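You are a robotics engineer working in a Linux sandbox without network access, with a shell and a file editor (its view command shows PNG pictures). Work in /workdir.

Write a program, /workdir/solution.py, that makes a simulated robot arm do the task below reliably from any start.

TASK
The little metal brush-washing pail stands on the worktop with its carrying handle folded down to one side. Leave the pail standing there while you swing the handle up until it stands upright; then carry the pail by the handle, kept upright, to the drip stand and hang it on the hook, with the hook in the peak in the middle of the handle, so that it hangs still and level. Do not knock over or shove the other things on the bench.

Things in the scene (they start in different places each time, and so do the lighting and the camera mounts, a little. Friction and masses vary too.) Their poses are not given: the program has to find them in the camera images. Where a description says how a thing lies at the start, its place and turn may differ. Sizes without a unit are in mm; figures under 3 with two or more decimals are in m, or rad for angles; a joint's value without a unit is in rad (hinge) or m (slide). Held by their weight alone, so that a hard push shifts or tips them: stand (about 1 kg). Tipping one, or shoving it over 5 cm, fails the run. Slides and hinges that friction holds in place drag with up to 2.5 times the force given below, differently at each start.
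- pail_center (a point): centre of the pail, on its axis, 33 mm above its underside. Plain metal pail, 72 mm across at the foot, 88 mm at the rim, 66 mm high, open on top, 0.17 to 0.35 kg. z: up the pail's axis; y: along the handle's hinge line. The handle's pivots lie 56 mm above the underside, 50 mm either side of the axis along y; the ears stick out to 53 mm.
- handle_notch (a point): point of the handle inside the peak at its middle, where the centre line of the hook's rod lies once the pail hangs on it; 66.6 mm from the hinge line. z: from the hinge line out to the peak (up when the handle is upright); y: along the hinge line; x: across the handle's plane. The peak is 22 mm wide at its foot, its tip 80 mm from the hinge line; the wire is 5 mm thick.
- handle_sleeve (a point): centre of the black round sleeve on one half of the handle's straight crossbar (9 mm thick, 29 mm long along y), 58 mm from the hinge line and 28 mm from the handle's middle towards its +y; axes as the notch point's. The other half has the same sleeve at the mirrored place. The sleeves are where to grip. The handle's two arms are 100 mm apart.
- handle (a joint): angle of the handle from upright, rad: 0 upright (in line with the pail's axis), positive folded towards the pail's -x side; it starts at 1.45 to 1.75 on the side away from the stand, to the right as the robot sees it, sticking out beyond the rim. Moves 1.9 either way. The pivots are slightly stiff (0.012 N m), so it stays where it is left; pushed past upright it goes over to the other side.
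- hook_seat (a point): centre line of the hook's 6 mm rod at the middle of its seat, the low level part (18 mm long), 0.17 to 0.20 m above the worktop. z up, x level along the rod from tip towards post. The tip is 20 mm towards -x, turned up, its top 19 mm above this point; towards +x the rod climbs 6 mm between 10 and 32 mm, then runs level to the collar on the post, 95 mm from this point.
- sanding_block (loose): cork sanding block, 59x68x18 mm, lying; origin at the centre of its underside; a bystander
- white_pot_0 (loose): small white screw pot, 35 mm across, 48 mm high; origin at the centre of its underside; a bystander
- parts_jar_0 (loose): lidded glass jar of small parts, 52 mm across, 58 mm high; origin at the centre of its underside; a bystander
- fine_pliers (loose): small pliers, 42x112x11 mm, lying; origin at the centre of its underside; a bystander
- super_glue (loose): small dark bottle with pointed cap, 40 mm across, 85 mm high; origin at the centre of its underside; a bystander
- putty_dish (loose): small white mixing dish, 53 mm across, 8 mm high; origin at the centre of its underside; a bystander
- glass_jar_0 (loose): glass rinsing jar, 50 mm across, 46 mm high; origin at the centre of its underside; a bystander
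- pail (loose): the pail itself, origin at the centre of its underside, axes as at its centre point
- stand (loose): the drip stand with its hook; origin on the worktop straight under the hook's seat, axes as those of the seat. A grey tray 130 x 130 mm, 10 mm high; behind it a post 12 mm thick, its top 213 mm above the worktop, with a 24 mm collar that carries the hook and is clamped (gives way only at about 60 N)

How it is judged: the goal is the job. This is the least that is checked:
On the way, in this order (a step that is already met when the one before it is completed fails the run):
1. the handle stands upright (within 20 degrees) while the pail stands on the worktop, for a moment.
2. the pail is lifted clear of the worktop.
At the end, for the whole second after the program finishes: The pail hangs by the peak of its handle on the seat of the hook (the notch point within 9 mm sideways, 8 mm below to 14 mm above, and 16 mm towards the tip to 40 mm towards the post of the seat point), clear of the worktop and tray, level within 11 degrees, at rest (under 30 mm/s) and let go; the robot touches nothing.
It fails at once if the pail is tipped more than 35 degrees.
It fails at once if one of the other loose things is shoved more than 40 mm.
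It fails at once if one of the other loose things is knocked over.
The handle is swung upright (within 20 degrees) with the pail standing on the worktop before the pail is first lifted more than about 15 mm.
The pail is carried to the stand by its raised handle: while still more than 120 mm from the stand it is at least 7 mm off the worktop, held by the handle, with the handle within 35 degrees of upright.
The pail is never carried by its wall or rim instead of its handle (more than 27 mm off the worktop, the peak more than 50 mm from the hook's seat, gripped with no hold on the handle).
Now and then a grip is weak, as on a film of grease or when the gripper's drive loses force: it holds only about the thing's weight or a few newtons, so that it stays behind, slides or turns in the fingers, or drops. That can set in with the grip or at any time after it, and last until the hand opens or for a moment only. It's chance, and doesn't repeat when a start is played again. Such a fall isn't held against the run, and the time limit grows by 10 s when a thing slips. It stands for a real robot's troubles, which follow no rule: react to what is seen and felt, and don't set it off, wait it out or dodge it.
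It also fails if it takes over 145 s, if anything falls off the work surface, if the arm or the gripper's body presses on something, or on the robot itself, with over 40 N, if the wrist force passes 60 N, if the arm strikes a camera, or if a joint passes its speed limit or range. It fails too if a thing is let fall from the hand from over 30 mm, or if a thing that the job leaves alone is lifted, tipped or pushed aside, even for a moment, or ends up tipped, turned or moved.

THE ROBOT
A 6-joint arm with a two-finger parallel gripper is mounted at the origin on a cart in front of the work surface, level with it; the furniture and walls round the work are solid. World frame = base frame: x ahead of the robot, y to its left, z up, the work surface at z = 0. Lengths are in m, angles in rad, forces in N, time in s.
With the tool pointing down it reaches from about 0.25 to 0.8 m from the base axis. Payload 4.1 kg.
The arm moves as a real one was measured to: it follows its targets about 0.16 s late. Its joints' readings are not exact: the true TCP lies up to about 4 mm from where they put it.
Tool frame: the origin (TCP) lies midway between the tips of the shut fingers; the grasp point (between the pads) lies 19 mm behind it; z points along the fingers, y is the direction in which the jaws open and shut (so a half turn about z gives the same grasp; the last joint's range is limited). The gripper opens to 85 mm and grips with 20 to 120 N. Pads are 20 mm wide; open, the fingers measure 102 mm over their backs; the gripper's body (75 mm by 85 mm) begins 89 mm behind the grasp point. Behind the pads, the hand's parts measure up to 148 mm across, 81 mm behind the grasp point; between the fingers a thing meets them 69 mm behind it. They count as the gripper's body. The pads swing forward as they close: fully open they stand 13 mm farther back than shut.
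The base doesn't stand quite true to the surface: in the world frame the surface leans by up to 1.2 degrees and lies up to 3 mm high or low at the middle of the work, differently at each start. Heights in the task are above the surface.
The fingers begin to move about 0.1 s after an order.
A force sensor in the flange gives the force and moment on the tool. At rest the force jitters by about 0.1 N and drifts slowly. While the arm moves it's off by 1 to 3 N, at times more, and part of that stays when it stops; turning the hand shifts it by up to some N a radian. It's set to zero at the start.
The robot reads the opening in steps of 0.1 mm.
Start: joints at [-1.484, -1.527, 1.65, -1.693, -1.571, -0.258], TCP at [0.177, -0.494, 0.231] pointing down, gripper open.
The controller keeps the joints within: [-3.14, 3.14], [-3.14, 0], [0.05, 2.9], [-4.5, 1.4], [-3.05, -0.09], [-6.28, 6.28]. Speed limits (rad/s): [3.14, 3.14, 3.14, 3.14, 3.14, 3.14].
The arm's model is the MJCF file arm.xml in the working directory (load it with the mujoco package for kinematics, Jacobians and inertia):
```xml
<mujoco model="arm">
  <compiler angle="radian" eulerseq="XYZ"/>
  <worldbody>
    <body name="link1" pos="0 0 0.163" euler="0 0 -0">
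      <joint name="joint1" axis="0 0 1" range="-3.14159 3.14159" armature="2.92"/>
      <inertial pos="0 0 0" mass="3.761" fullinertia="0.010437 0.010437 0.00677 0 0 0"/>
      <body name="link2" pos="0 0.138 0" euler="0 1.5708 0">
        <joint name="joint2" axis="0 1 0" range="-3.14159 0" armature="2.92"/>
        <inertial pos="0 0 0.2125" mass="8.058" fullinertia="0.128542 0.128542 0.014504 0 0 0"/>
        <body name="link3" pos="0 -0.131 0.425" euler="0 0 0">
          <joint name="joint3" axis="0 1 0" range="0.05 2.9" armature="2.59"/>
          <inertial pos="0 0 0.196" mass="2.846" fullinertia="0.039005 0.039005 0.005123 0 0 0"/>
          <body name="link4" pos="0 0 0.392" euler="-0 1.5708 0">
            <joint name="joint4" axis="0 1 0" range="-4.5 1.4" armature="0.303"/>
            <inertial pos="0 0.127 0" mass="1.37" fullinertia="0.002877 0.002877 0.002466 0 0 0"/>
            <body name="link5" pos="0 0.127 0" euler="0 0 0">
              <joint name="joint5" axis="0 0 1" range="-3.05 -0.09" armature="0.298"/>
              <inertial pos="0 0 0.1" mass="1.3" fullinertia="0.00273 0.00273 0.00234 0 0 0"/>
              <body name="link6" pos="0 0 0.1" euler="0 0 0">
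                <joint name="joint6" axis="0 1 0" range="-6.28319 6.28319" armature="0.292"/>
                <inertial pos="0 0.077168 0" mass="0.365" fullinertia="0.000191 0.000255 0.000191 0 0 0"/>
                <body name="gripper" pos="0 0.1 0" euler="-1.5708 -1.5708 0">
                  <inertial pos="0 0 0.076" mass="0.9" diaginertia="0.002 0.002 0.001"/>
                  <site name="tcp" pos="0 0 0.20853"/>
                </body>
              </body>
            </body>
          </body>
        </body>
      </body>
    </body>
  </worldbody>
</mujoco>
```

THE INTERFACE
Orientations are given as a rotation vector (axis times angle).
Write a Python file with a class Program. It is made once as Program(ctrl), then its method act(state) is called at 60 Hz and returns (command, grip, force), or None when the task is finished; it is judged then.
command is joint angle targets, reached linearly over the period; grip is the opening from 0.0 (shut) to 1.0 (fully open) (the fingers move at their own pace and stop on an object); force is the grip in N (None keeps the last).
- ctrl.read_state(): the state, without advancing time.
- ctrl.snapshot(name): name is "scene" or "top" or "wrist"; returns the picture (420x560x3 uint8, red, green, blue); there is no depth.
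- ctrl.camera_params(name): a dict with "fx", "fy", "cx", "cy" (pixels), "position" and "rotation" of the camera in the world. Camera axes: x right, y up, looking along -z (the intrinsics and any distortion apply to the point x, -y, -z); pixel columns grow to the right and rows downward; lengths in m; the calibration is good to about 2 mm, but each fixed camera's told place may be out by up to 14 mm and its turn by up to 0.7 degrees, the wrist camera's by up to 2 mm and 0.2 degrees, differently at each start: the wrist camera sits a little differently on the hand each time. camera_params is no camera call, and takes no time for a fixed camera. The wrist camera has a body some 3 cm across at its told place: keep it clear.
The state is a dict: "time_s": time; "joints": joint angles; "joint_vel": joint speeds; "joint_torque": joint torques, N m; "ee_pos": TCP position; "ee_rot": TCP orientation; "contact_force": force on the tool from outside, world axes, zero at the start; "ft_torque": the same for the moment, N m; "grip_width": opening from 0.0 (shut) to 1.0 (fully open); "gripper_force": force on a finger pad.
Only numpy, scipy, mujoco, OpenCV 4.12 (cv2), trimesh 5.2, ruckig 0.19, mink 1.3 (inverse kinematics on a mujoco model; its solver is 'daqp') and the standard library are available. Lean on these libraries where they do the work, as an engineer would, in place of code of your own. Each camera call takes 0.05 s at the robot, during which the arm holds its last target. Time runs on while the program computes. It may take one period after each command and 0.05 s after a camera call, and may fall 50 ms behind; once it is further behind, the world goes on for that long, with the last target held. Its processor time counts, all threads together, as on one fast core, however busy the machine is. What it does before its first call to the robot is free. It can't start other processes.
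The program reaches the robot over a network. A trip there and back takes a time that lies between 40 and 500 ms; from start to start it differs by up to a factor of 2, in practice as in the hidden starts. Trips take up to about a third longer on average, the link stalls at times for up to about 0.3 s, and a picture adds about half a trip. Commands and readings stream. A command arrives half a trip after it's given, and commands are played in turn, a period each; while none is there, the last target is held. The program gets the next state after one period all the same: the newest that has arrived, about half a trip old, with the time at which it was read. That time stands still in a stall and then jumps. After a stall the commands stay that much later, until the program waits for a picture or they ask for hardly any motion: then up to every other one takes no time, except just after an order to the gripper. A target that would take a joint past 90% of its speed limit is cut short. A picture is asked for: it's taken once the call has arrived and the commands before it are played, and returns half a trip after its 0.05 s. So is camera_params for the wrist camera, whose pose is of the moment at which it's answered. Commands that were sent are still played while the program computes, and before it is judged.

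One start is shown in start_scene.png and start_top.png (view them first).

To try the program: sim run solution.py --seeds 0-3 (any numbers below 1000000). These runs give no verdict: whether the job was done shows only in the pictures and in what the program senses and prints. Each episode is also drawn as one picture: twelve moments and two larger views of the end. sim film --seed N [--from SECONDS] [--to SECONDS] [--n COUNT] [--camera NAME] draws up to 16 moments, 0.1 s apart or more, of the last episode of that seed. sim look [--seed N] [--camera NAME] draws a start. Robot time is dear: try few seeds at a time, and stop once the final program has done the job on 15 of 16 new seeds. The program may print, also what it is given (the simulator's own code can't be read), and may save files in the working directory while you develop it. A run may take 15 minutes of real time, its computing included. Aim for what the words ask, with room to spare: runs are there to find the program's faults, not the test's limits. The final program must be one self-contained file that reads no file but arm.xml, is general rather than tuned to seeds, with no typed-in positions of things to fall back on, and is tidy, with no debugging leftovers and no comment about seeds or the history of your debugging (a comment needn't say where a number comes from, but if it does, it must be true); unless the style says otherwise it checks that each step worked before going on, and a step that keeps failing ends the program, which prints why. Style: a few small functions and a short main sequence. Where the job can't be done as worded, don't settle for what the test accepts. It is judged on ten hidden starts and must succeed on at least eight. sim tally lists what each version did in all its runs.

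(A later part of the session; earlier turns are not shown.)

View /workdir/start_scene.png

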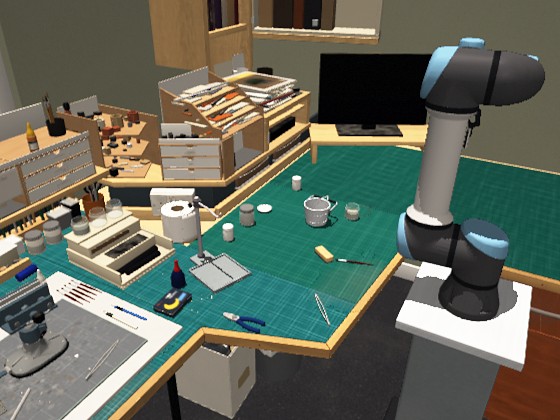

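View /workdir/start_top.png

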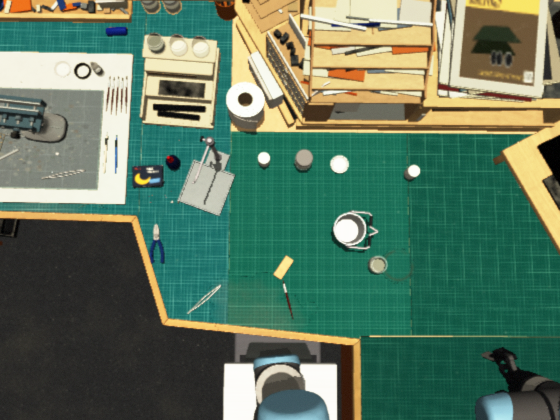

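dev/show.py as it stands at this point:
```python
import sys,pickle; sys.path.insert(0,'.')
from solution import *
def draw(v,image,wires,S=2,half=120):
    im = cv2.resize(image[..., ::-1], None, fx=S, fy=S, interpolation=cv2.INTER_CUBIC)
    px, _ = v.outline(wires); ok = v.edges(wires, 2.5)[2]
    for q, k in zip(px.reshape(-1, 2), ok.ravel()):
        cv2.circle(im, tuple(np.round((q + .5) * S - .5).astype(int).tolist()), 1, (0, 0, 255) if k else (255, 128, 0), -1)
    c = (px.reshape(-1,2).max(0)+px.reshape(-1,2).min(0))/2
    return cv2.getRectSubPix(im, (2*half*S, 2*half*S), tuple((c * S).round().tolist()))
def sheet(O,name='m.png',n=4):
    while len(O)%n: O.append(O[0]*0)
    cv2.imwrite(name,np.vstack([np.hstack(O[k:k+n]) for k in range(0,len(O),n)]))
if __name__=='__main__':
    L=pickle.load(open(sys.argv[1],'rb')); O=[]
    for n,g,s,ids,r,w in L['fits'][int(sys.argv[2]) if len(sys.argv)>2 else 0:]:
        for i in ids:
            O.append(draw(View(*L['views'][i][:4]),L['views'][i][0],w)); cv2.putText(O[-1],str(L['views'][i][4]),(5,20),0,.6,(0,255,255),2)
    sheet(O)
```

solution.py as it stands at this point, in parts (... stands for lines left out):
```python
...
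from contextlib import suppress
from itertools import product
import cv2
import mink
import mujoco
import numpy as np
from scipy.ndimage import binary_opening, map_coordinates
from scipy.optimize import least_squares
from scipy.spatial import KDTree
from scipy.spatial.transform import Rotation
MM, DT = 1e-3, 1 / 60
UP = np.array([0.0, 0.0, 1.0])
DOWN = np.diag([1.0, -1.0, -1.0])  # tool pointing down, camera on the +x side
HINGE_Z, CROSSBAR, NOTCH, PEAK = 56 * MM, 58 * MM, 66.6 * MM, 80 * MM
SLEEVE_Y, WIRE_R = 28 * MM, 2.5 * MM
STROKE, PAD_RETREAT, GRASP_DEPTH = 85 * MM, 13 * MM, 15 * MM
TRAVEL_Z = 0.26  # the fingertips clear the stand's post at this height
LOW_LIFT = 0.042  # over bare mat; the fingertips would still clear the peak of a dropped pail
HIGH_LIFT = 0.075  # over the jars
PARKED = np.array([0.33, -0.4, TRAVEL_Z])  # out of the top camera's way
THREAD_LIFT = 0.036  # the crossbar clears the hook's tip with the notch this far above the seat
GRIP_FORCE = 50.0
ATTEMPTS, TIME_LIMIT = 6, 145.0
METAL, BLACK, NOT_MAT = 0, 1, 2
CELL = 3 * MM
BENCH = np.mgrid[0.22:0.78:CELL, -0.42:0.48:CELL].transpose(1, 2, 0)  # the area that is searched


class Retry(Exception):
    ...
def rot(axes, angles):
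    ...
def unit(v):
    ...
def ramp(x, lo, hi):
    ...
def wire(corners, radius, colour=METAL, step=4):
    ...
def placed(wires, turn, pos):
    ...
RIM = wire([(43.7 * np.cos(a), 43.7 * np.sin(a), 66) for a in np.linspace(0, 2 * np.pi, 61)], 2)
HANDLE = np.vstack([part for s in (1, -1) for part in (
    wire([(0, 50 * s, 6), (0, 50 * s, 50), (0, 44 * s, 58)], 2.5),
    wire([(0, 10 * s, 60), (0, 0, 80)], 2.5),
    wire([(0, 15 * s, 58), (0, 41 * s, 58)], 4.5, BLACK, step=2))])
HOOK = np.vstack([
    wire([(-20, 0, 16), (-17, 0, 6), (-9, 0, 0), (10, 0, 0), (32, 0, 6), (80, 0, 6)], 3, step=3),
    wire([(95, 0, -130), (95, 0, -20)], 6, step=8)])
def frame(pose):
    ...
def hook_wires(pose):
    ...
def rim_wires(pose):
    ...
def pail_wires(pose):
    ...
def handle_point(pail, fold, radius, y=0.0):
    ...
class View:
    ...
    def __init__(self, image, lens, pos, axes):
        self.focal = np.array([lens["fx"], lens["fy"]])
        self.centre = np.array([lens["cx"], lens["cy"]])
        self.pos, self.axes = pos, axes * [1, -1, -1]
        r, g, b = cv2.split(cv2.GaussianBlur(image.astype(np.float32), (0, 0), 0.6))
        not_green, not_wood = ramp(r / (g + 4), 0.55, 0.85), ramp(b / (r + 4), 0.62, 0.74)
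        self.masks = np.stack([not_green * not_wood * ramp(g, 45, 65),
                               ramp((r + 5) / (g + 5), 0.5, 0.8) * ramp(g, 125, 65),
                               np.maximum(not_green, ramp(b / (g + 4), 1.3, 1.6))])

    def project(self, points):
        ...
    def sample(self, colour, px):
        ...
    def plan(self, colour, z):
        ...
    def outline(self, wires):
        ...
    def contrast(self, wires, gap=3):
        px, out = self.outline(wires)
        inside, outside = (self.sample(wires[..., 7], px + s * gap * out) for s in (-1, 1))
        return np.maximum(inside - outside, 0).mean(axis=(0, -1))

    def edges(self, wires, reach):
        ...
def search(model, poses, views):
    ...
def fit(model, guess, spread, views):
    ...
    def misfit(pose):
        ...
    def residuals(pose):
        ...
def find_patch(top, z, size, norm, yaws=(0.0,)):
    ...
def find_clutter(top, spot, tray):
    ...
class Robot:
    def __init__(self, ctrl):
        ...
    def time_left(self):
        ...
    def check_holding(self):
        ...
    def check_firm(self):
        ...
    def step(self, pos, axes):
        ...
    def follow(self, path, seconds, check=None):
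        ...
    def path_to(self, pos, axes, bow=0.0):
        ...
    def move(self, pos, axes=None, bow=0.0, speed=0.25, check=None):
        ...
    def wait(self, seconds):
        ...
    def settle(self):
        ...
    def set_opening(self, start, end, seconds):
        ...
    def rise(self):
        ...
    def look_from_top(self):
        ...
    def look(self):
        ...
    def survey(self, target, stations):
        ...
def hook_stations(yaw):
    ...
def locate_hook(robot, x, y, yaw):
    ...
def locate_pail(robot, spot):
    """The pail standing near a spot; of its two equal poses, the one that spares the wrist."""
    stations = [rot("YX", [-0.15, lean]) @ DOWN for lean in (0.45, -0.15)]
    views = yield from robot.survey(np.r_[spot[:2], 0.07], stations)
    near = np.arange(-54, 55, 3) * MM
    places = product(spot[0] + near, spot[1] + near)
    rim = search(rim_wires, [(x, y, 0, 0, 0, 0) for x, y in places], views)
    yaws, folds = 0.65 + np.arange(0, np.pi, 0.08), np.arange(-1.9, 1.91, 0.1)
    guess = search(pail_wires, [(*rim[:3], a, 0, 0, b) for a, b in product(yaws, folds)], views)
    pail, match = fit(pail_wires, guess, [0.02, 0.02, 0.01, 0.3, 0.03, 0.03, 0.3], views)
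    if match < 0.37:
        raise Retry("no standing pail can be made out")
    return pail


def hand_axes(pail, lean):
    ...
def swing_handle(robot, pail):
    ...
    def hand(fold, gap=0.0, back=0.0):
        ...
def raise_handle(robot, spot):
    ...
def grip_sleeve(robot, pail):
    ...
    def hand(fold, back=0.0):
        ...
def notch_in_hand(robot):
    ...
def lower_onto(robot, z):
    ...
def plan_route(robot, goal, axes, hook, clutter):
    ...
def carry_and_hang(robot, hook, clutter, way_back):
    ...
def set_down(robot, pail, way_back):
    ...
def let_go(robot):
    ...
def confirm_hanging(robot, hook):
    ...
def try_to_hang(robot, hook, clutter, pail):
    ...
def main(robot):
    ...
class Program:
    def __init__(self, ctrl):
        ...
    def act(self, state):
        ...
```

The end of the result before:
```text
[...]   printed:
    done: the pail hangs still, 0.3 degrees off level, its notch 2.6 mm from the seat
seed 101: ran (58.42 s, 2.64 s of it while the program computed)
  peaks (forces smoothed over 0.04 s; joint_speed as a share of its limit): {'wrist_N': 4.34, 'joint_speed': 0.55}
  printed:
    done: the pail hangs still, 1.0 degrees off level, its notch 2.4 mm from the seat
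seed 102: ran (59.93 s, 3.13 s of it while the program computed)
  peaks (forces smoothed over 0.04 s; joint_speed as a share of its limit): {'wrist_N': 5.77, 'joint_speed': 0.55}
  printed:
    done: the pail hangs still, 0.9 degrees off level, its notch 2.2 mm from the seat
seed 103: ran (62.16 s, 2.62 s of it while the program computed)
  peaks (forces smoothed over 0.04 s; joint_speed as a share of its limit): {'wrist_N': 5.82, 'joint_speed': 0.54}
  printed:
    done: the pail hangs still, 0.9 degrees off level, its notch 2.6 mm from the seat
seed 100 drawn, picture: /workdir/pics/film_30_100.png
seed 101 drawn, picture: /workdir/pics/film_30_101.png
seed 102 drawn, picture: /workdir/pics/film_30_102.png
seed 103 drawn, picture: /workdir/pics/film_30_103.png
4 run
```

```bash
cd /workdir; sim run solution.py --seeds 104-109
```

View /workdir/pics/film_30_100.png

```text
seed 104: ran (65.71 s, 6.29 s of it while the program computed)
  peaks (forces smoothed over 0.04 s; joint_speed as a share of its limit): {'wrist_N': 2.35, 'joint_speed': 0.64}
  printed:
    looking again: no standing pail can be made out
    looking again: no standing pail can be made out
    looking again: no standing pail can be made out
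    looking again: no standing pail can be made out
    looking again: no standing pail can be made out
    looking again: no standing pail can be made out
    giving up: out of attempts or time, for the reasons above
seed 105: ran (62.05 s, 4.17 s of it while the program computed)
  peaks (forces smoothed over 0.04 s; joint_speed as a share of its limit): {'wrist_N': 6.12, 'joint_speed': 0.67}
  printed:
    done: the pail hangs still, 0.9 degrees off level, its notch 2.5 mm from the seat
seed 106: ran (60.42 s, 3.84 s of it while the program computed)
  peaks (forces smoothed over 0.04 s; joint_speed as a share of its limit): {'wrist_N': 4.09, 'joint_speed': 0.57}
  printed:
    done: the pail hangs still, 0.5 degrees off level, its notch 1.9 mm from the seat
seed 107: ran (63.28 s, 4.2 s of it while the program computed)
  peaks (forces smoothed over 0.04 s; joint_speed as a share of its limit): {'wrist_N': 5.38, 'joint_speed': 0.63}
  printed:
    done: the pail hangs still, 0.9 degrees off level, its notch 2.6 mm from the seat
seed 108: ran (59.41 s, 1.94 s of it while the program computed)
  peaks (forces smoothed over 0.04 s; joint_speed as a share of its limit): {'wrist_N': 5.05, 'joint_speed': 0.54}
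  printed:
    done: the pail hangs still, 0.7 degrees off level, its notch 2.8 mm from the seat
seed 109: ran (61.88 s, 1.8 s of it while the program computed)
  peaks (forces smoothed over 0.04 s; joint_speed as a share of its limit): {'wrist_N': 5.45, 'joint_speed': 0.62}
  printed:
    done: the pail hangs still, 1.6 degrees off level, its notch 3.0 mm from the seat
seed 104 drawn, picture: /workdir/pics/film_36_104.png
seed 105 drawn, picture: /workdir/pics/film_36_105.png
seed 106 drawn, picture: /workdir/pics/film_36_106.png
seed 107 drawn, picture: /workdir/pics/film_36_107.png
seed 108 drawn, picture: /workdir/pics/film_36_108.png
seed 109 drawn, picture: /workdir/pics/film_36_109.png
6 run
```

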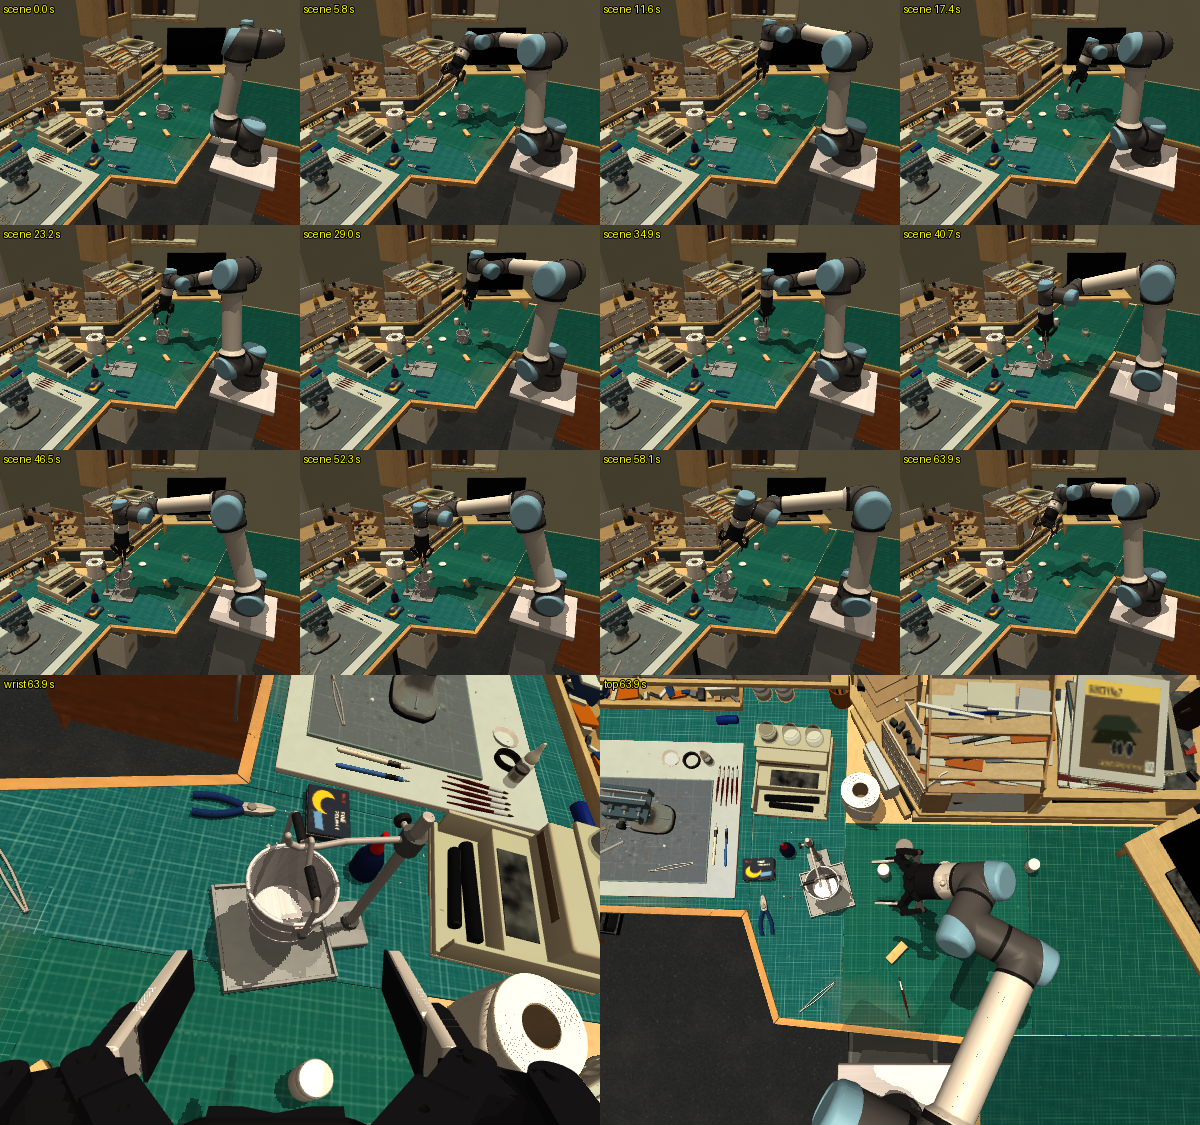

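View /workdir/pics/film_36_104.png

```bash
cd /workdir; (sed 's/^ATTEMPTS, TIME_LIMIT = 6/ATTEMPTS, TIME_LIMIT = 1/' solution.py; cat dev/wrap.py) > dbg.py; sim run dbg.py --seeds 104; f=$(ls -t data/r_* | head -1); python dev/show.py $f; cp m.png m1.png; python - $f <<'E'
import sys,pickle; sys.path.insert(0,'.')
from solution import *
L=pickle.load(open(sys.argv[1],'rb'))
O=[]
for i in (0,3,4):
    v=View(*L['views'][i][:4]); O.append(np.vstack([L['views'][i][0][...,::-1],(v.masks.transpose(1,2,0)[...,[0,0,1]]*255).astype('u1')]))
cv2.imwrite('m.png',np.hstack(O))
E
```

View /workdir/m.png

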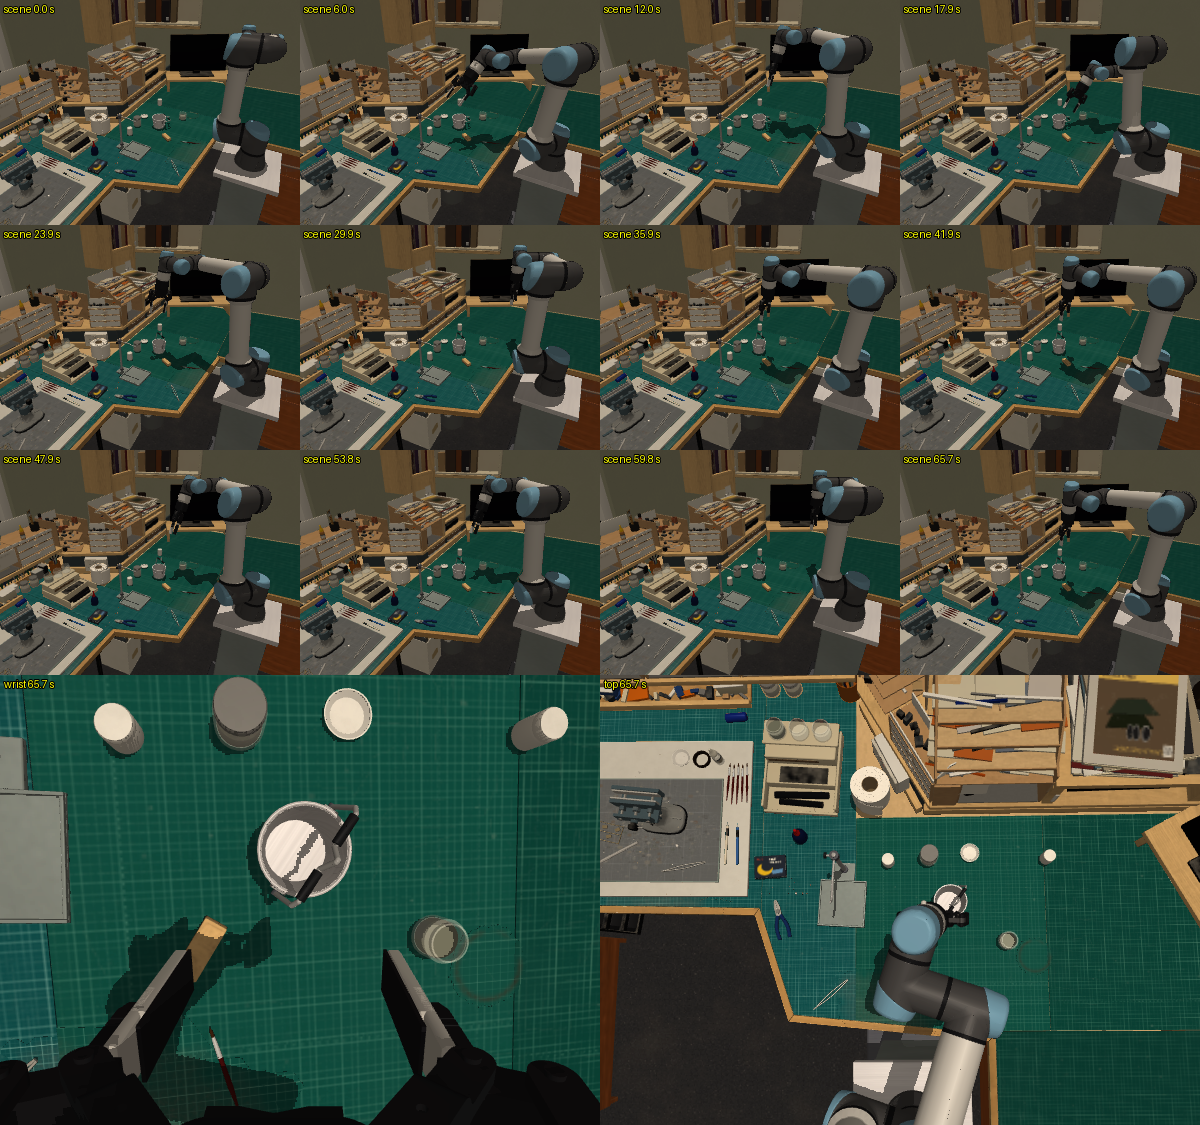

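```text
seed 104: ran (29.02 s, 2.17 s of it while the program computed)
  peaks (forces smoothed over 0.04 s; joint_speed as a share of its limit): {'wrist_N': 2.37, 'joint_speed': 0.64}
  printed:
    7.96 fit hook_wires [583.1 186.3 193.9] [-0.048 -0.002  0.006] match 0.93 d [ 2.1 -1.7 -1.1]
    13.65 fit pail_wires [ 575.9 -108.8   -2.2] [0.958 0.014 0.001 1.677] match 0.53 d [-1.1 -0.8 -2.2]
    26.13 fit pail_wires [ 576.3 -108.7   -2.6] [0.967 0.007 0.003 0.228] match 0.35 d [ 0.4  0.2 -2.6]
    26.13 locate_pail RETRY no standing pail can be made out
    26.13 raise_handle RETRY no standing pail can be made out
    looking again: no standing pail can be made out
    giving up: out of attempts or time, for the reasons above
    data/r_4295_-128.pkl swing_handle@13.7 min q3 1.39
seed 104 drawn, picture: /workdir/pics/film_37_104.png
1 run
```

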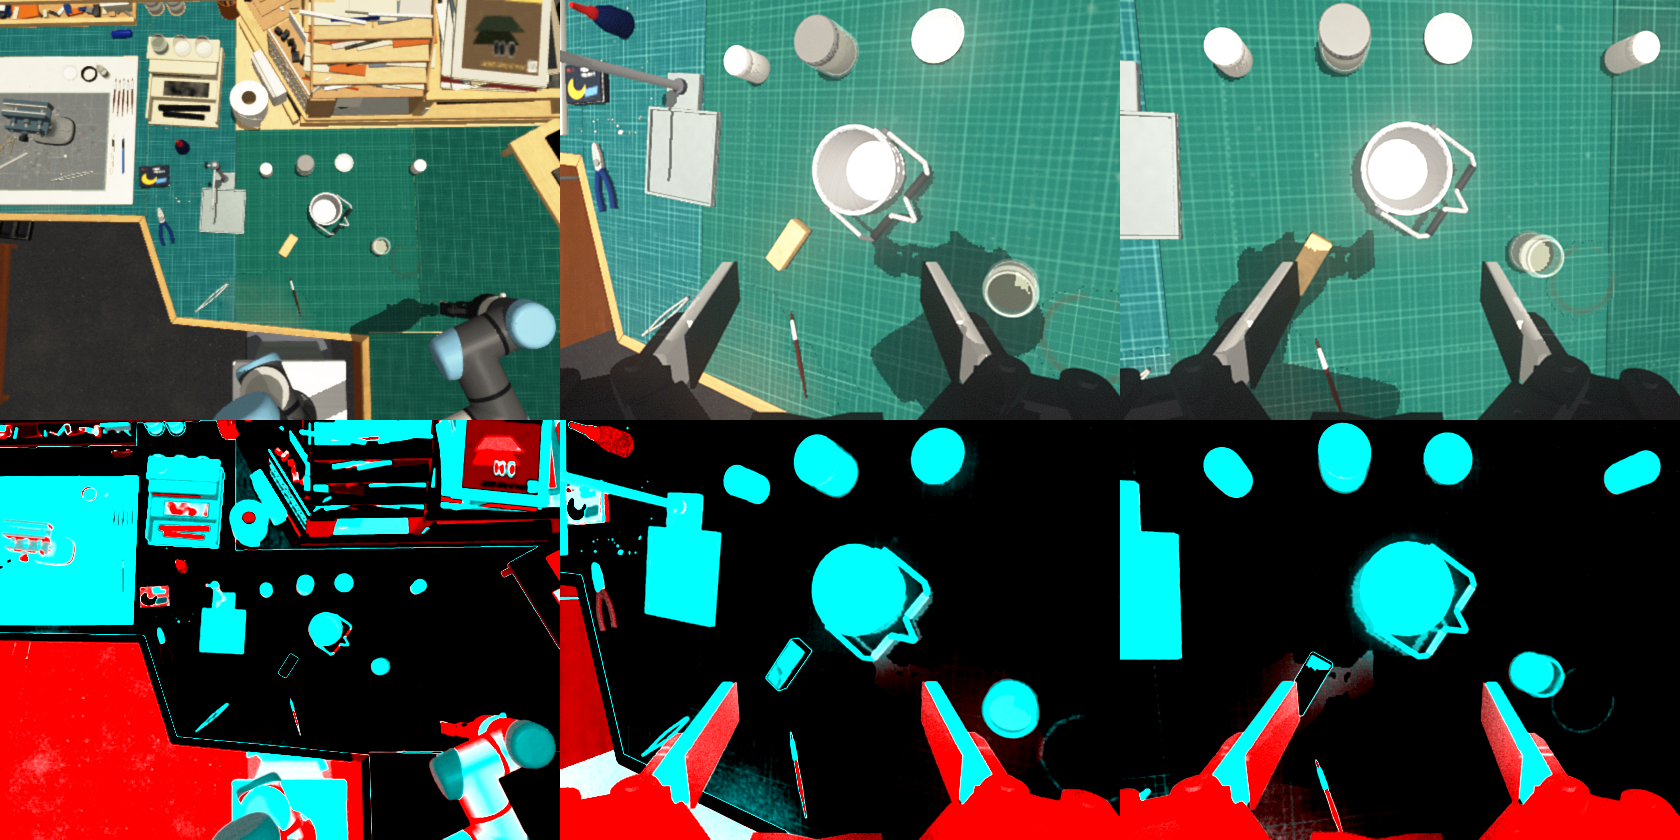

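```bash
cd /workdir; cp solution.py dev/v1.py; python - <<'E'
s=open('solution.py').read()
s=s.replace('''        self.masks = np.stack([not_green * not_wood * ramp(g, 45, 65),
                               ramp((r + 5) / (g + 5), 0.5, 0.8) * ramp(g, 125, 65),''','''        darkness = np.minimum(1.2 * np.log(270 / (g + 15)), 2.2)  # its steps are ratios, so they survive glare
        self.masks = np.stack([not_green * not_wood * ramp(g, 45, 65),
                               ramp((r + 5) / (g + 5), 0.6, 0.85) * darkness,''')
s=s.replace("return np.maximum(inside - outside, 0).mean","return np.clip(inside - outside, 0, 1).mean")
open('solution.py','w').write(s)
E
cat > dev/t8.py <<'E'
import sys,pickle,glob; sys.path[:0]=['.','dev']
import solution as N, v1 as O
import numpy as np
from itertools import product
from multiprocessing import Pool
np.set_printoptions(precision=3,suppress=True,linewidth=200)
def one(f):
    L=pickle.load(open(f,'rb')); out=[f]
    for n,g,s,ids,r,w in L['fits'][:11]:
        if n!='pail_wires': continue
        res=[]
        for M in (O,N):
            V=[M.View(*L['views'][i][:4]) for i in ids]; g2=np.array(g)
            if M is N and len(ids)==2 and s[0]>.015:
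                g2=M.search(M.pail_wires,[(*g[:3],a,0,0,b) for a,b in product(0.65+np.arange(0,np.pi,.08),np.arange(-1.9,1.91,.1))],V)
                s=[0.02, 0.02, 0.01, 0.3, 0.03, 0.03, 0.3]
            if M is O and len(ids)==2 and s[0]>.015: s=[0.02, 0.02, 0.01, 0.3, 0.03, 0.03, 0.3]
            res.append(M.fit(M.pail_wires,g2,s,V))
        d=res[1][0]-res[0][0]
        out.append('%s %.2f>%.2f(%.1f,%.2f)'%('H' if len(ids)==1 else 'S' if s[0]>.015 else 'E',res[0][1],res[1][1],np.linalg.norm(d[:3])*1e3,abs(d[3:]).max()))
    return ' '.join(out)
with Pool(4) as p:
    for l in p.imap(one,sorted(glob.glob('data/r_*'))): print(l[7:])
E
OMP_NUM_THREADS=1 python dev/t8.py
```

```text
4007_268.pkl S 0.64>0.60(0.0,0.00) S 0.52>0.52(0.2,0.00) H 0.40>0.40(0.0,0.01) H 0.39>0.40(0.0,0.01) S 0.08>0.09(0.6,0.01) S 0.33>0.18(17.7,0.98) S 0.15>0.17(5.5,0.71) S 0.18>0.18(0.4,0.02)
4049_273.pkl S 0.66>0.65(0.0,0.00) S 0.49>0.51(0.1,0.00) H 0.44>0.44(0.0,0.00) H 0.40>0.40(0.0,0.00) E 0.41>0.40(0.0,0.00)
4150_303.pkl S 0.62>0.61(0.1,0.00) S 0.50>0.50(0.6,0.00) H 0.38>0.40(0.0,0.00) H 0.34>0.36(0.0,0.00) E 0.42>0.40(0.1,0.00)
4159_25.pkl S 0.65>0.62(0.0,0.00) S 0.55>0.55(0.3,0.00) H 0.42>0.42(0.1,0.01) S 0.54>0.55(0.1,0.00) H 0.34>0.41(0.1,0.01) H 0.40>0.41(0.0,0.00) E 0.36>0.36(0.3,0.00)
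4173_40.pkl S 0.67>0.66(0.1,0.00) S 0.53>0.54(0.1,0.00) H 0.40>0.39(0.0,0.00) H 0.39>0.39(0.1,0.00) E 0.41>0.39(0.0,0.00)
4195_74.pkl S 0.67>0.66(0.1,0.00) S 0.55>0.55(0.4,0.00) H 0.43>0.43(0.0,0.00) H 0.37>0.37(0.0,0.01) E 0.39>0.40(0.0,0.00)
4199_17.pkl S 0.68>0.67(0.0,0.00) S 0.54>0.54(0.3,0.00) H 0.39>0.39(0.0,0.01) H 0.33>0.37(0.0,0.01) E 0.33>0.34(0.0,0.00)
4201_-55.pkl S 0.67>0.65(0.1,0.00) S 0.52>0.52(0.1,0.00) H 0.36>0.35(0.0,0.00) H 0.35>0.37(0.1,0.00) E 0.31>0.32(0.1,0.00)
4269_-79.pkl S 0.65>0.64(0.0,0.00) S 0.55>0.56(0.2,0.00) H 0.41>0.38(0.1,0.00) H 0.33>0.33(0.0,0.00) E 0.40>0.40(0.0,0.00) H 0.38>0.37(0.0,0.00) H 0.38>0.37(0.0,0.00) H 0.38>0.37(0.0,0.00) H 0.38>0.37(0.0,0.00)
4284_246.pkl S 0.67>0.66(0.0,0.00) S 0.54>0.54(0.2,0.00) H 0.36>0.36(0.0,0.01) H 0.28>0.32(0.0,0.01) E 0.40>0.39(0.0,0.00)
4295_-128.pkl S 0.53>0.59(0.1,0.00) S 0.35>0.47(0.8,0.00)
4419_296.pkl S 0.66>0.66(0.0,0.00) S 0.47>0.49(0.1,0.00) H 0.34>0.42(0.1,0.01) S 0.05>0.07(0.6,0.09) S 0.45>0.47(0.1,0.00) H 0.33>0.44(0.1,0.01) H 0.33>0.39(0.2,0.01) E 0.34>0.31(0.0,0.00)
4448_401.pkl S 0.66>0.64(0.1,0.01) S 0.52>0.53(0.1,0.00) H 0.24>0.28(0.2,0.00) S 0.52>0.53(0.0,0.00) H 0.40>0.40(0.0,0.00) H 0.40>0.40(0.1,0.00) E 0.39>0.39(0.1,0.00)
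4494_153.pkl S 0.66>0.66(0.2,0.00) S 0.54>0.55(0.3,0.00) H 0.36>0.35(0.0,0.00) H 0.32>0.31(0.0,0.00) E 0.35>0.38(0.1,0.00) H 0.36>0.38(0.2,0.00) H 0.36>0.38(0.2,0.00) H 0.36>0.38(0.2,0.00) H 0.36>0.38(0.1,0.00)
4527_0.pkl S 0.67>0.67(0.0,0.00) S 0.50>0.52(0.1,0.00) H 0.35>0.37(0.0,0.00) S 0.14>0.16(0.3,0.00) S 0.56>0.59(0.0,0.00) H 0.38>0.38(0.0,0.00) H 0.36>0.34(0.0,0.00) E 0.40>0.39(0.1,0.00)
4594_258.pkl S 0.67>0.67(0.1,0.00) S 0.53>0.54(0.1,0.00) H 0.35>0.38(0.1,0.01) H 0.25>0.33(0.2,0.01) E 0.35>0.34(0.0,0.00)
4626_253.pkl S 0.66>0.66(0.2,0.00) S 0.53>0.52(0.0,0.00) H 0.33>0.38(0.0,0.01) H 0.33>0.34(0.0,0.00) E 0.38>0.38(0.0,0.00) H 0.41>0.39(0.0,0.00) H 0.42>0.39(0.0,0.00) H 0.42>0.39(0.0,0.00) H 0.42>0.39(0.0,0.00)
4683_229.pkl S 0.67>0.66(0.1,0.00) S 0.52>0.53(0.3,0.00) H 0.36>0.36(0.0,0.01) S 0.52>0.53(0.2,0.00) H 0.36>0.35(0.0,0.00) H 0.36>0.34(0.0,0.00) E 0.33>0.34(1.2,0.02)
```

```bash
cd /workdir; sed -i 's/    if match < 0.37:/    if match < 0.3:/' solution.py
sed -i 's/        darkness = np.minimum(1.2 \* np.log(270 \/ (g + 15)), 2.2)  # its steps are ratios, so they survive glare/        darkness = np.minimum(1.2 * np.log(270 \/ (g + 15)), 2.2)  # log steps survive glare/' solution.py
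sim run solution.py --seeds 104 | grep -v drawn; sim run solution.py --seeds 200-205 | grep -v drawn
```

```text
seed 104: ran (64.84 s, 2.33 s of it while the program computed)
  peaks (forces smoothed over 0.04 s; joint_speed as a share of its limit): {'wrist_N': 5.31, 'joint_speed': 0.64}
  printed:
    done: the pail hangs still, 0.2 degrees off level, its notch 2.3 mm from the seat
1 run
seed 200: ran (62.87 s, 2.24 s of it while the program computed)
  peaks (forces smoothed over 0.04 s; joint_speed as a share of its limit): {'wrist_N': 6.39, 'joint_speed': 0.65}
  printed:
    done: the pail hangs still, 0.9 degrees off level, its notch 2.6 mm from the seat
seed 201: ran (62.73 s, 2.33 s of it while the program computed)
  peaks (forces smoothed over 0.04 s; joint_speed as a share of its limit): {'wrist_N': 4.83, 'joint_speed': 0.6}
  printed:
    done: the pail hangs still, 0.5 degrees off level, its notch 2.7 mm from the seat
seed 202: ran (61.32 s, 2.12 s of it while the program computed)
  peaks (forces smoothed over 0.04 s; joint_speed as a share of its limit): {'wrist_N': 7.16, 'joint_speed': 0.57}
  printed:
    done: the pail hangs still, 0.1 degrees off level, its notch 2.5 mm from the seat
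seed 203: ran (59.05 s, 3.18 s of it while the program computed)
  peaks (forces smoothed over 0.04 s; joint_speed as a share of its limit): {'wrist_N': 4.65, 'joint_speed': 0.55}
  printed:
    done: the pail hangs still, 1.1 degrees off level, its notch 2.1 mm from the seat
seed 204: ran (56.23 s, 1.77 s of it while the program computed)
  peaks (forces smoothed over 0.04 s; joint_speed as a share of its limit): {'wrist_N': 3.65, 'joint_speed': 0.59}
  printed:
    done: the pail hangs still, 0.2 degrees off level, its notch 2.5 mm from the seat
seed 205: ran (59.51 s, 1.43 s of it while the program computed)
  peaks (forces smoothed over 0.04 s; joint_speed as a share of its limit): {'wrist_N': 5.72, 'joint_speed': 0.62}
  printed:
    done: the pail hangs still, 1.0 degrees off level, its notch 1.2 mm from the seat
6 run
```

```bash
cd /workdir; sim run solution.py --seeds 206-210 | grep -v drawn
```

```bash
cd /workdir; sim run solution.py --seeds 211-215 | grep -v drawn
```

```text
seed 206: ran (63.03 s, 3.67 s of it while the program computed)
  peaks (forces smoothed over 0.04 s; joint_speed as a share of its limit): {'wrist_N': 3.63, 'joint_speed': 0.52}
  printed:
    done: the pail hangs still, 1.2 degrees off level, its notch 2.2 mm from the seat
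seed 207: ran (57.88 s, 3.13 s of it while the program computed)
  peaks (forces smoothed over 0.04 s; joint_speed as a share of its limit): {'wrist_N': 4.57, 'joint_speed': 0.56}
  printed:
    done: the pail hangs still, 0.7 degrees off level, its notch 2.7 mm from the seat
seed 208: ran (63.58 s, 3.12 s of it while the program computed)
  peaks (forces smoothed over 0.04 s; joint_speed as a share of its limit): {'wrist_N': 7.18, 'joint_speed': 0.52}
  printed:
    done: the pail hangs still, 0.2 degrees off level, its notch 2.2 mm from the seat
seed 209: ran (62.07 s, 3.48 s of it while the program computed)
  peaks (forces smoothed over 0.04 s; joint_speed as a share of its limit): {'wrist_N': 4.94, 'joint_speed': 0.65}
  printed:
    done: the pail hangs still, 0.9 degrees off level, its notch 2.3 mm from the seat
seed 210: ran (60.63 s, 2.42 s of it while the program computed)
  peaks (forces smoothed over 0.04 s; joint_speed as a share of its limit): {'wrist_N': 5.5, 'joint_speed': 0.63}
  printed:
    done: the pail hangs still, 1.1 degrees off level, its notch 2.1 mm from the seat
5 run
```

```text
seed 211: ran (56.99 s, 3.29 s of it while the program computed)
  peaks (forces smoothed over 0.04 s; joint_speed as a share of its limit): {'wrist_N': 3.53, 'joint_speed': 0.53}
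  printed:
    done: the pail hangs still, 0.5 degrees off level, its notch 1.5 mm from the seat
seed 212: ran (59.46 s, 2.58 s of it while the program computed)
  peaks (forces smoothed over 0.04 s; joint_speed as a share of its limit): {'wrist_N': 4.05, 'joint_speed': 0.54}
  printed:
    done: the pail hangs still, 0.8 degrees off level, its notch 2.4 mm from the seat
seed 213: ran (61.14 s, 2.19 s of it while the program computed)
  peaks (forces smoothed over 0.04 s; joint_speed as a share of its limit): {'wrist_N': 5.27, 'joint_speed': 0.55}
  printed:
    done: the pail hangs still, 0.6 degrees off level, its notch 2.0 mm from the seat
seed 214: ran (60.95 s, 2.82 s of it while the program computed)
  peaks (forces smoothed over 0.04 s; joint_speed as a share of its limit): {'wrist_N': 4.61, 'joint_speed': 0.55}
  printed:
    done: the pail hangs still, 0.5 degrees off level, its notch 2.4 mm from the seat
seed 215: ran (59.9 s, 2.78 s of it while the program computed)
  peaks (forces smoothed over 0.04 s; joint_speed as a share of its limit): {'wrist_N': 4.78, 'joint_speed': 0.54}
  printed:
    done: the pail hangs still, 1.4 degrees off level, its notch 2.2 mm from the seat
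5 run
```

```bash
cd /workdir; for s in $(seq 200 215); do sim film --seed $s --n 2 --camera top; done | awk '{print $2}' > dev/parts.txt; python - <<'E'
import cv2,numpy as np,glob
F=open('dev/parts.txt').read().split(); O=[];W=[]
print(cv2.imread(F[0]).shape)
for f,s in zip(F,range(200,216)):
    im=cv2.imread(f); h=im.shape[0]; w=h*4//3
    a,b=[cv2.cvtColor(im[:,k*w:(k+1)*w],6) for k in (0,1)]
    o=np.dstack([b,b,a])[int(h*.25):int(h*.82),int(w*.2):int(w*.8)]
    o=cv2.resize(o,(480,342),interpolation=cv2.INTER_CUBIC); cv2.putText(o,str(s),(5,335),0,.7,(0,255,255),2); O.append(cv2.convertScaleAbs(o,alpha=1.4))
    e=cv2.imread(glob.glob(f'pics/film_*_{s}.png')[0])[675:,:600][70:340,130:490]; W.append(e)
cv2.imwrite('m.png',np.vstack([np.hstack(O[k:k+4]) for k in range(0,16,4)]))
cv2.imwrite('m1.png',np.vstack([np.hstack(W[k:k+4]) for k in range(0,16,4)]))
E
sim tally | tail -30
```

View /workdir/m.png

View /workdir/m1.png

```text
(450, 1200, 3)
versions 1-7: 16 runs
version 8, inj_b.py: 1 runs, on seeds 10; peak wrist force 7 N, highest fall 19 mm, largest shift of a thing to be left alone 0 mm
version 9, inj_c.py: 1 runs, on seeds 11; peak wrist force 4 N, highest fall 19 mm, largest shift of a thing to be left alone 0 mm
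version 10, inj_d.py: 1 runs, on seeds 12; peak wrist force 3 N, highest fall 89 mm, largest shift of a thing to be left alone 11 mm
version 11, dbg.py: 2 runs, on seeds 23-24; peak wrist force 5 N, highest fall 0 mm, largest shift of a thing to be left alone 0 mm
version 12, inj_a.py: 1 runs, on seeds 21; peak wrist force 18 N, highest fall 0 mm, largest shift of a thing to be left alone 5 mm
version 13, inj_a.py: 1 runs, on seeds 25; peak wrist force 45 N, highest fall 2 mm, largest shift of a thing to be left alone 0 mm
version 14, inj_a.py: 1 runs, on seeds 25; peak wrist force 15 N, highest fall 2 mm, largest shift of a thing to be left alone 0 mm
version 15, inj_b.py: 1 runs, on seeds 26; peak wrist force 6 N, highest fall 0 mm, largest shift of a thing to be left alone 0 mm
version 16, inj_c.py: 1 runs, on seeds 27; peak wrist force 6 N, highest fall 18 mm, largest shift of a thing to be left alone 0 mm
version 17, solution.py: 10 runs, on seeds 100-109; peak wrist force 6 N, highest fall 0 mm, largest shift of a thing to be left alone 0 mm
version 18, dbg.py: 1 runs, on seeds 104; peak wrist force 2 N, highest fall 0 mm, largest shift of a thing to be left alone 0 mm
version 19, solution.py as it stands: 17 runs, on seeds 104,200-215; peak wrist force 7 N, highest fall 0 mm, largest shift of a thing to be left alone 0 mm
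```

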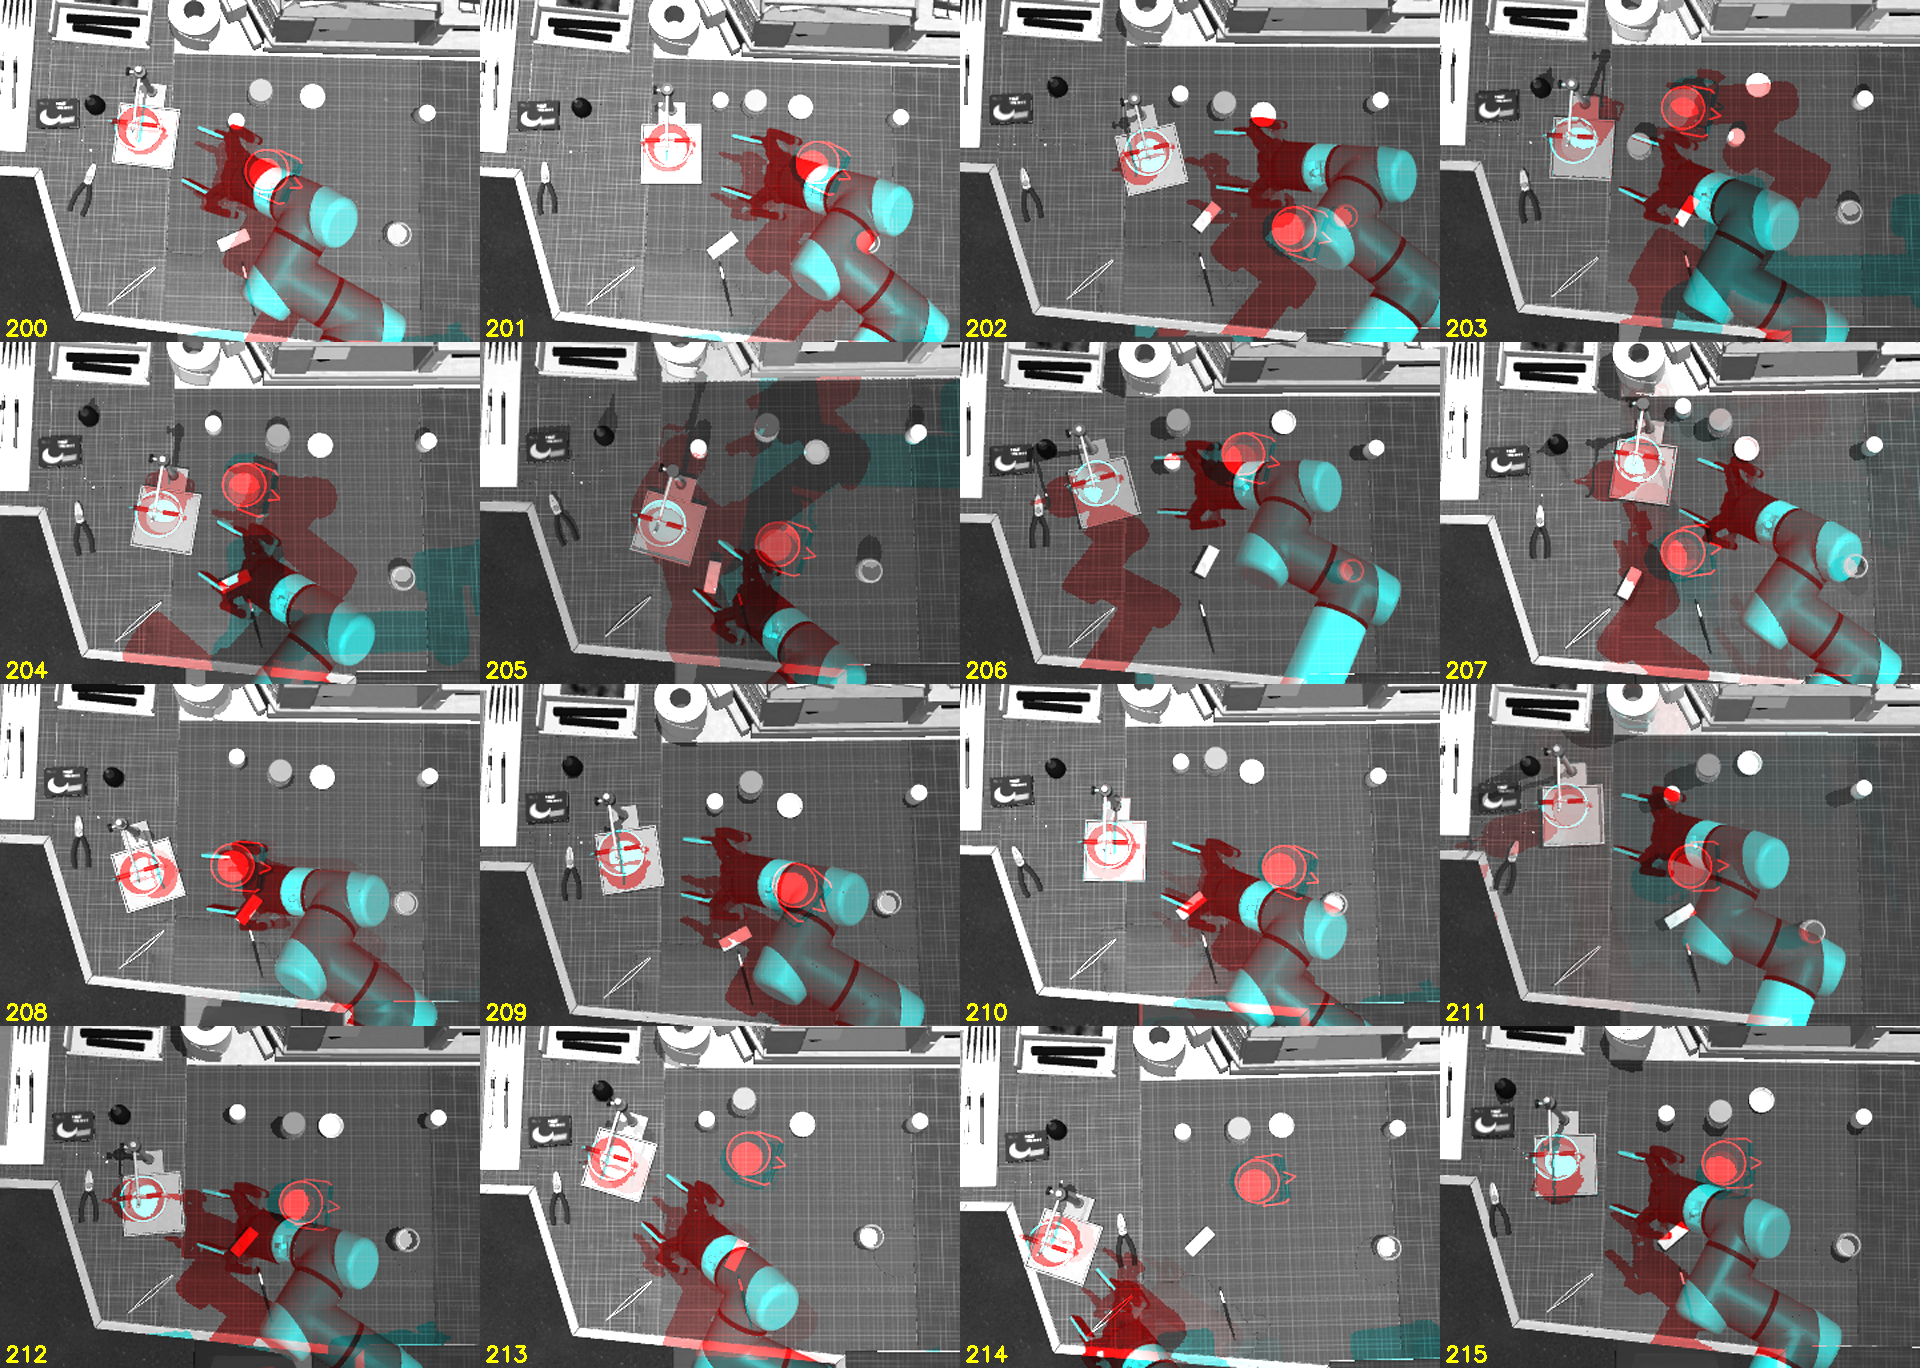

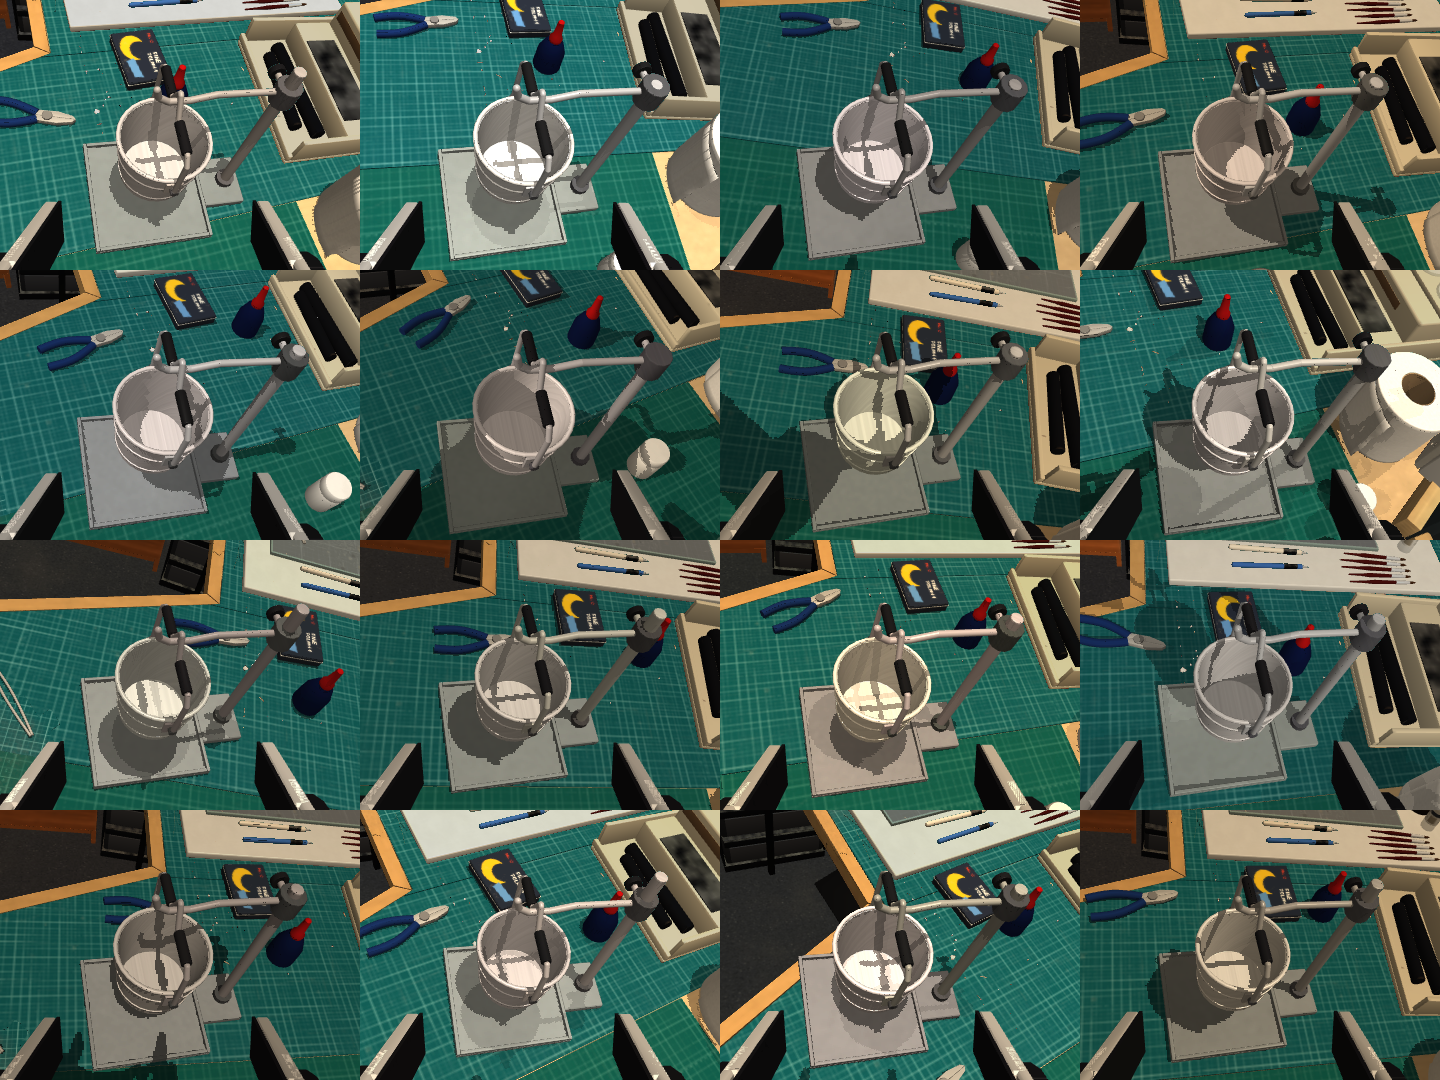

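```bash
cd /workdir; rm -rf dbg.py probe.py inj_?.py m.png m?.png data dev __pycache__; ls; grep -n "print(\|open(" solution.py; wc -l solution.py; sim tally | tail -1
```

```text
arm.xml
pics
solution.py
start_scene.png
start_top.png
513:    print(f"done: the pail hangs still, {tilt:.1f} degrees off level, "
526:        print("starting again:", why)
551:            print("looking again:", why)
555:    print("giving up: out of attempts or time, for the reasons above")
569 solution.py
version 19, solution.py as it stands: 17 runs, on seeds 104,200-215; peak wrist force 7 N, highest fall 0 mm, largest shift of a thing to be left alone 0 mm
```

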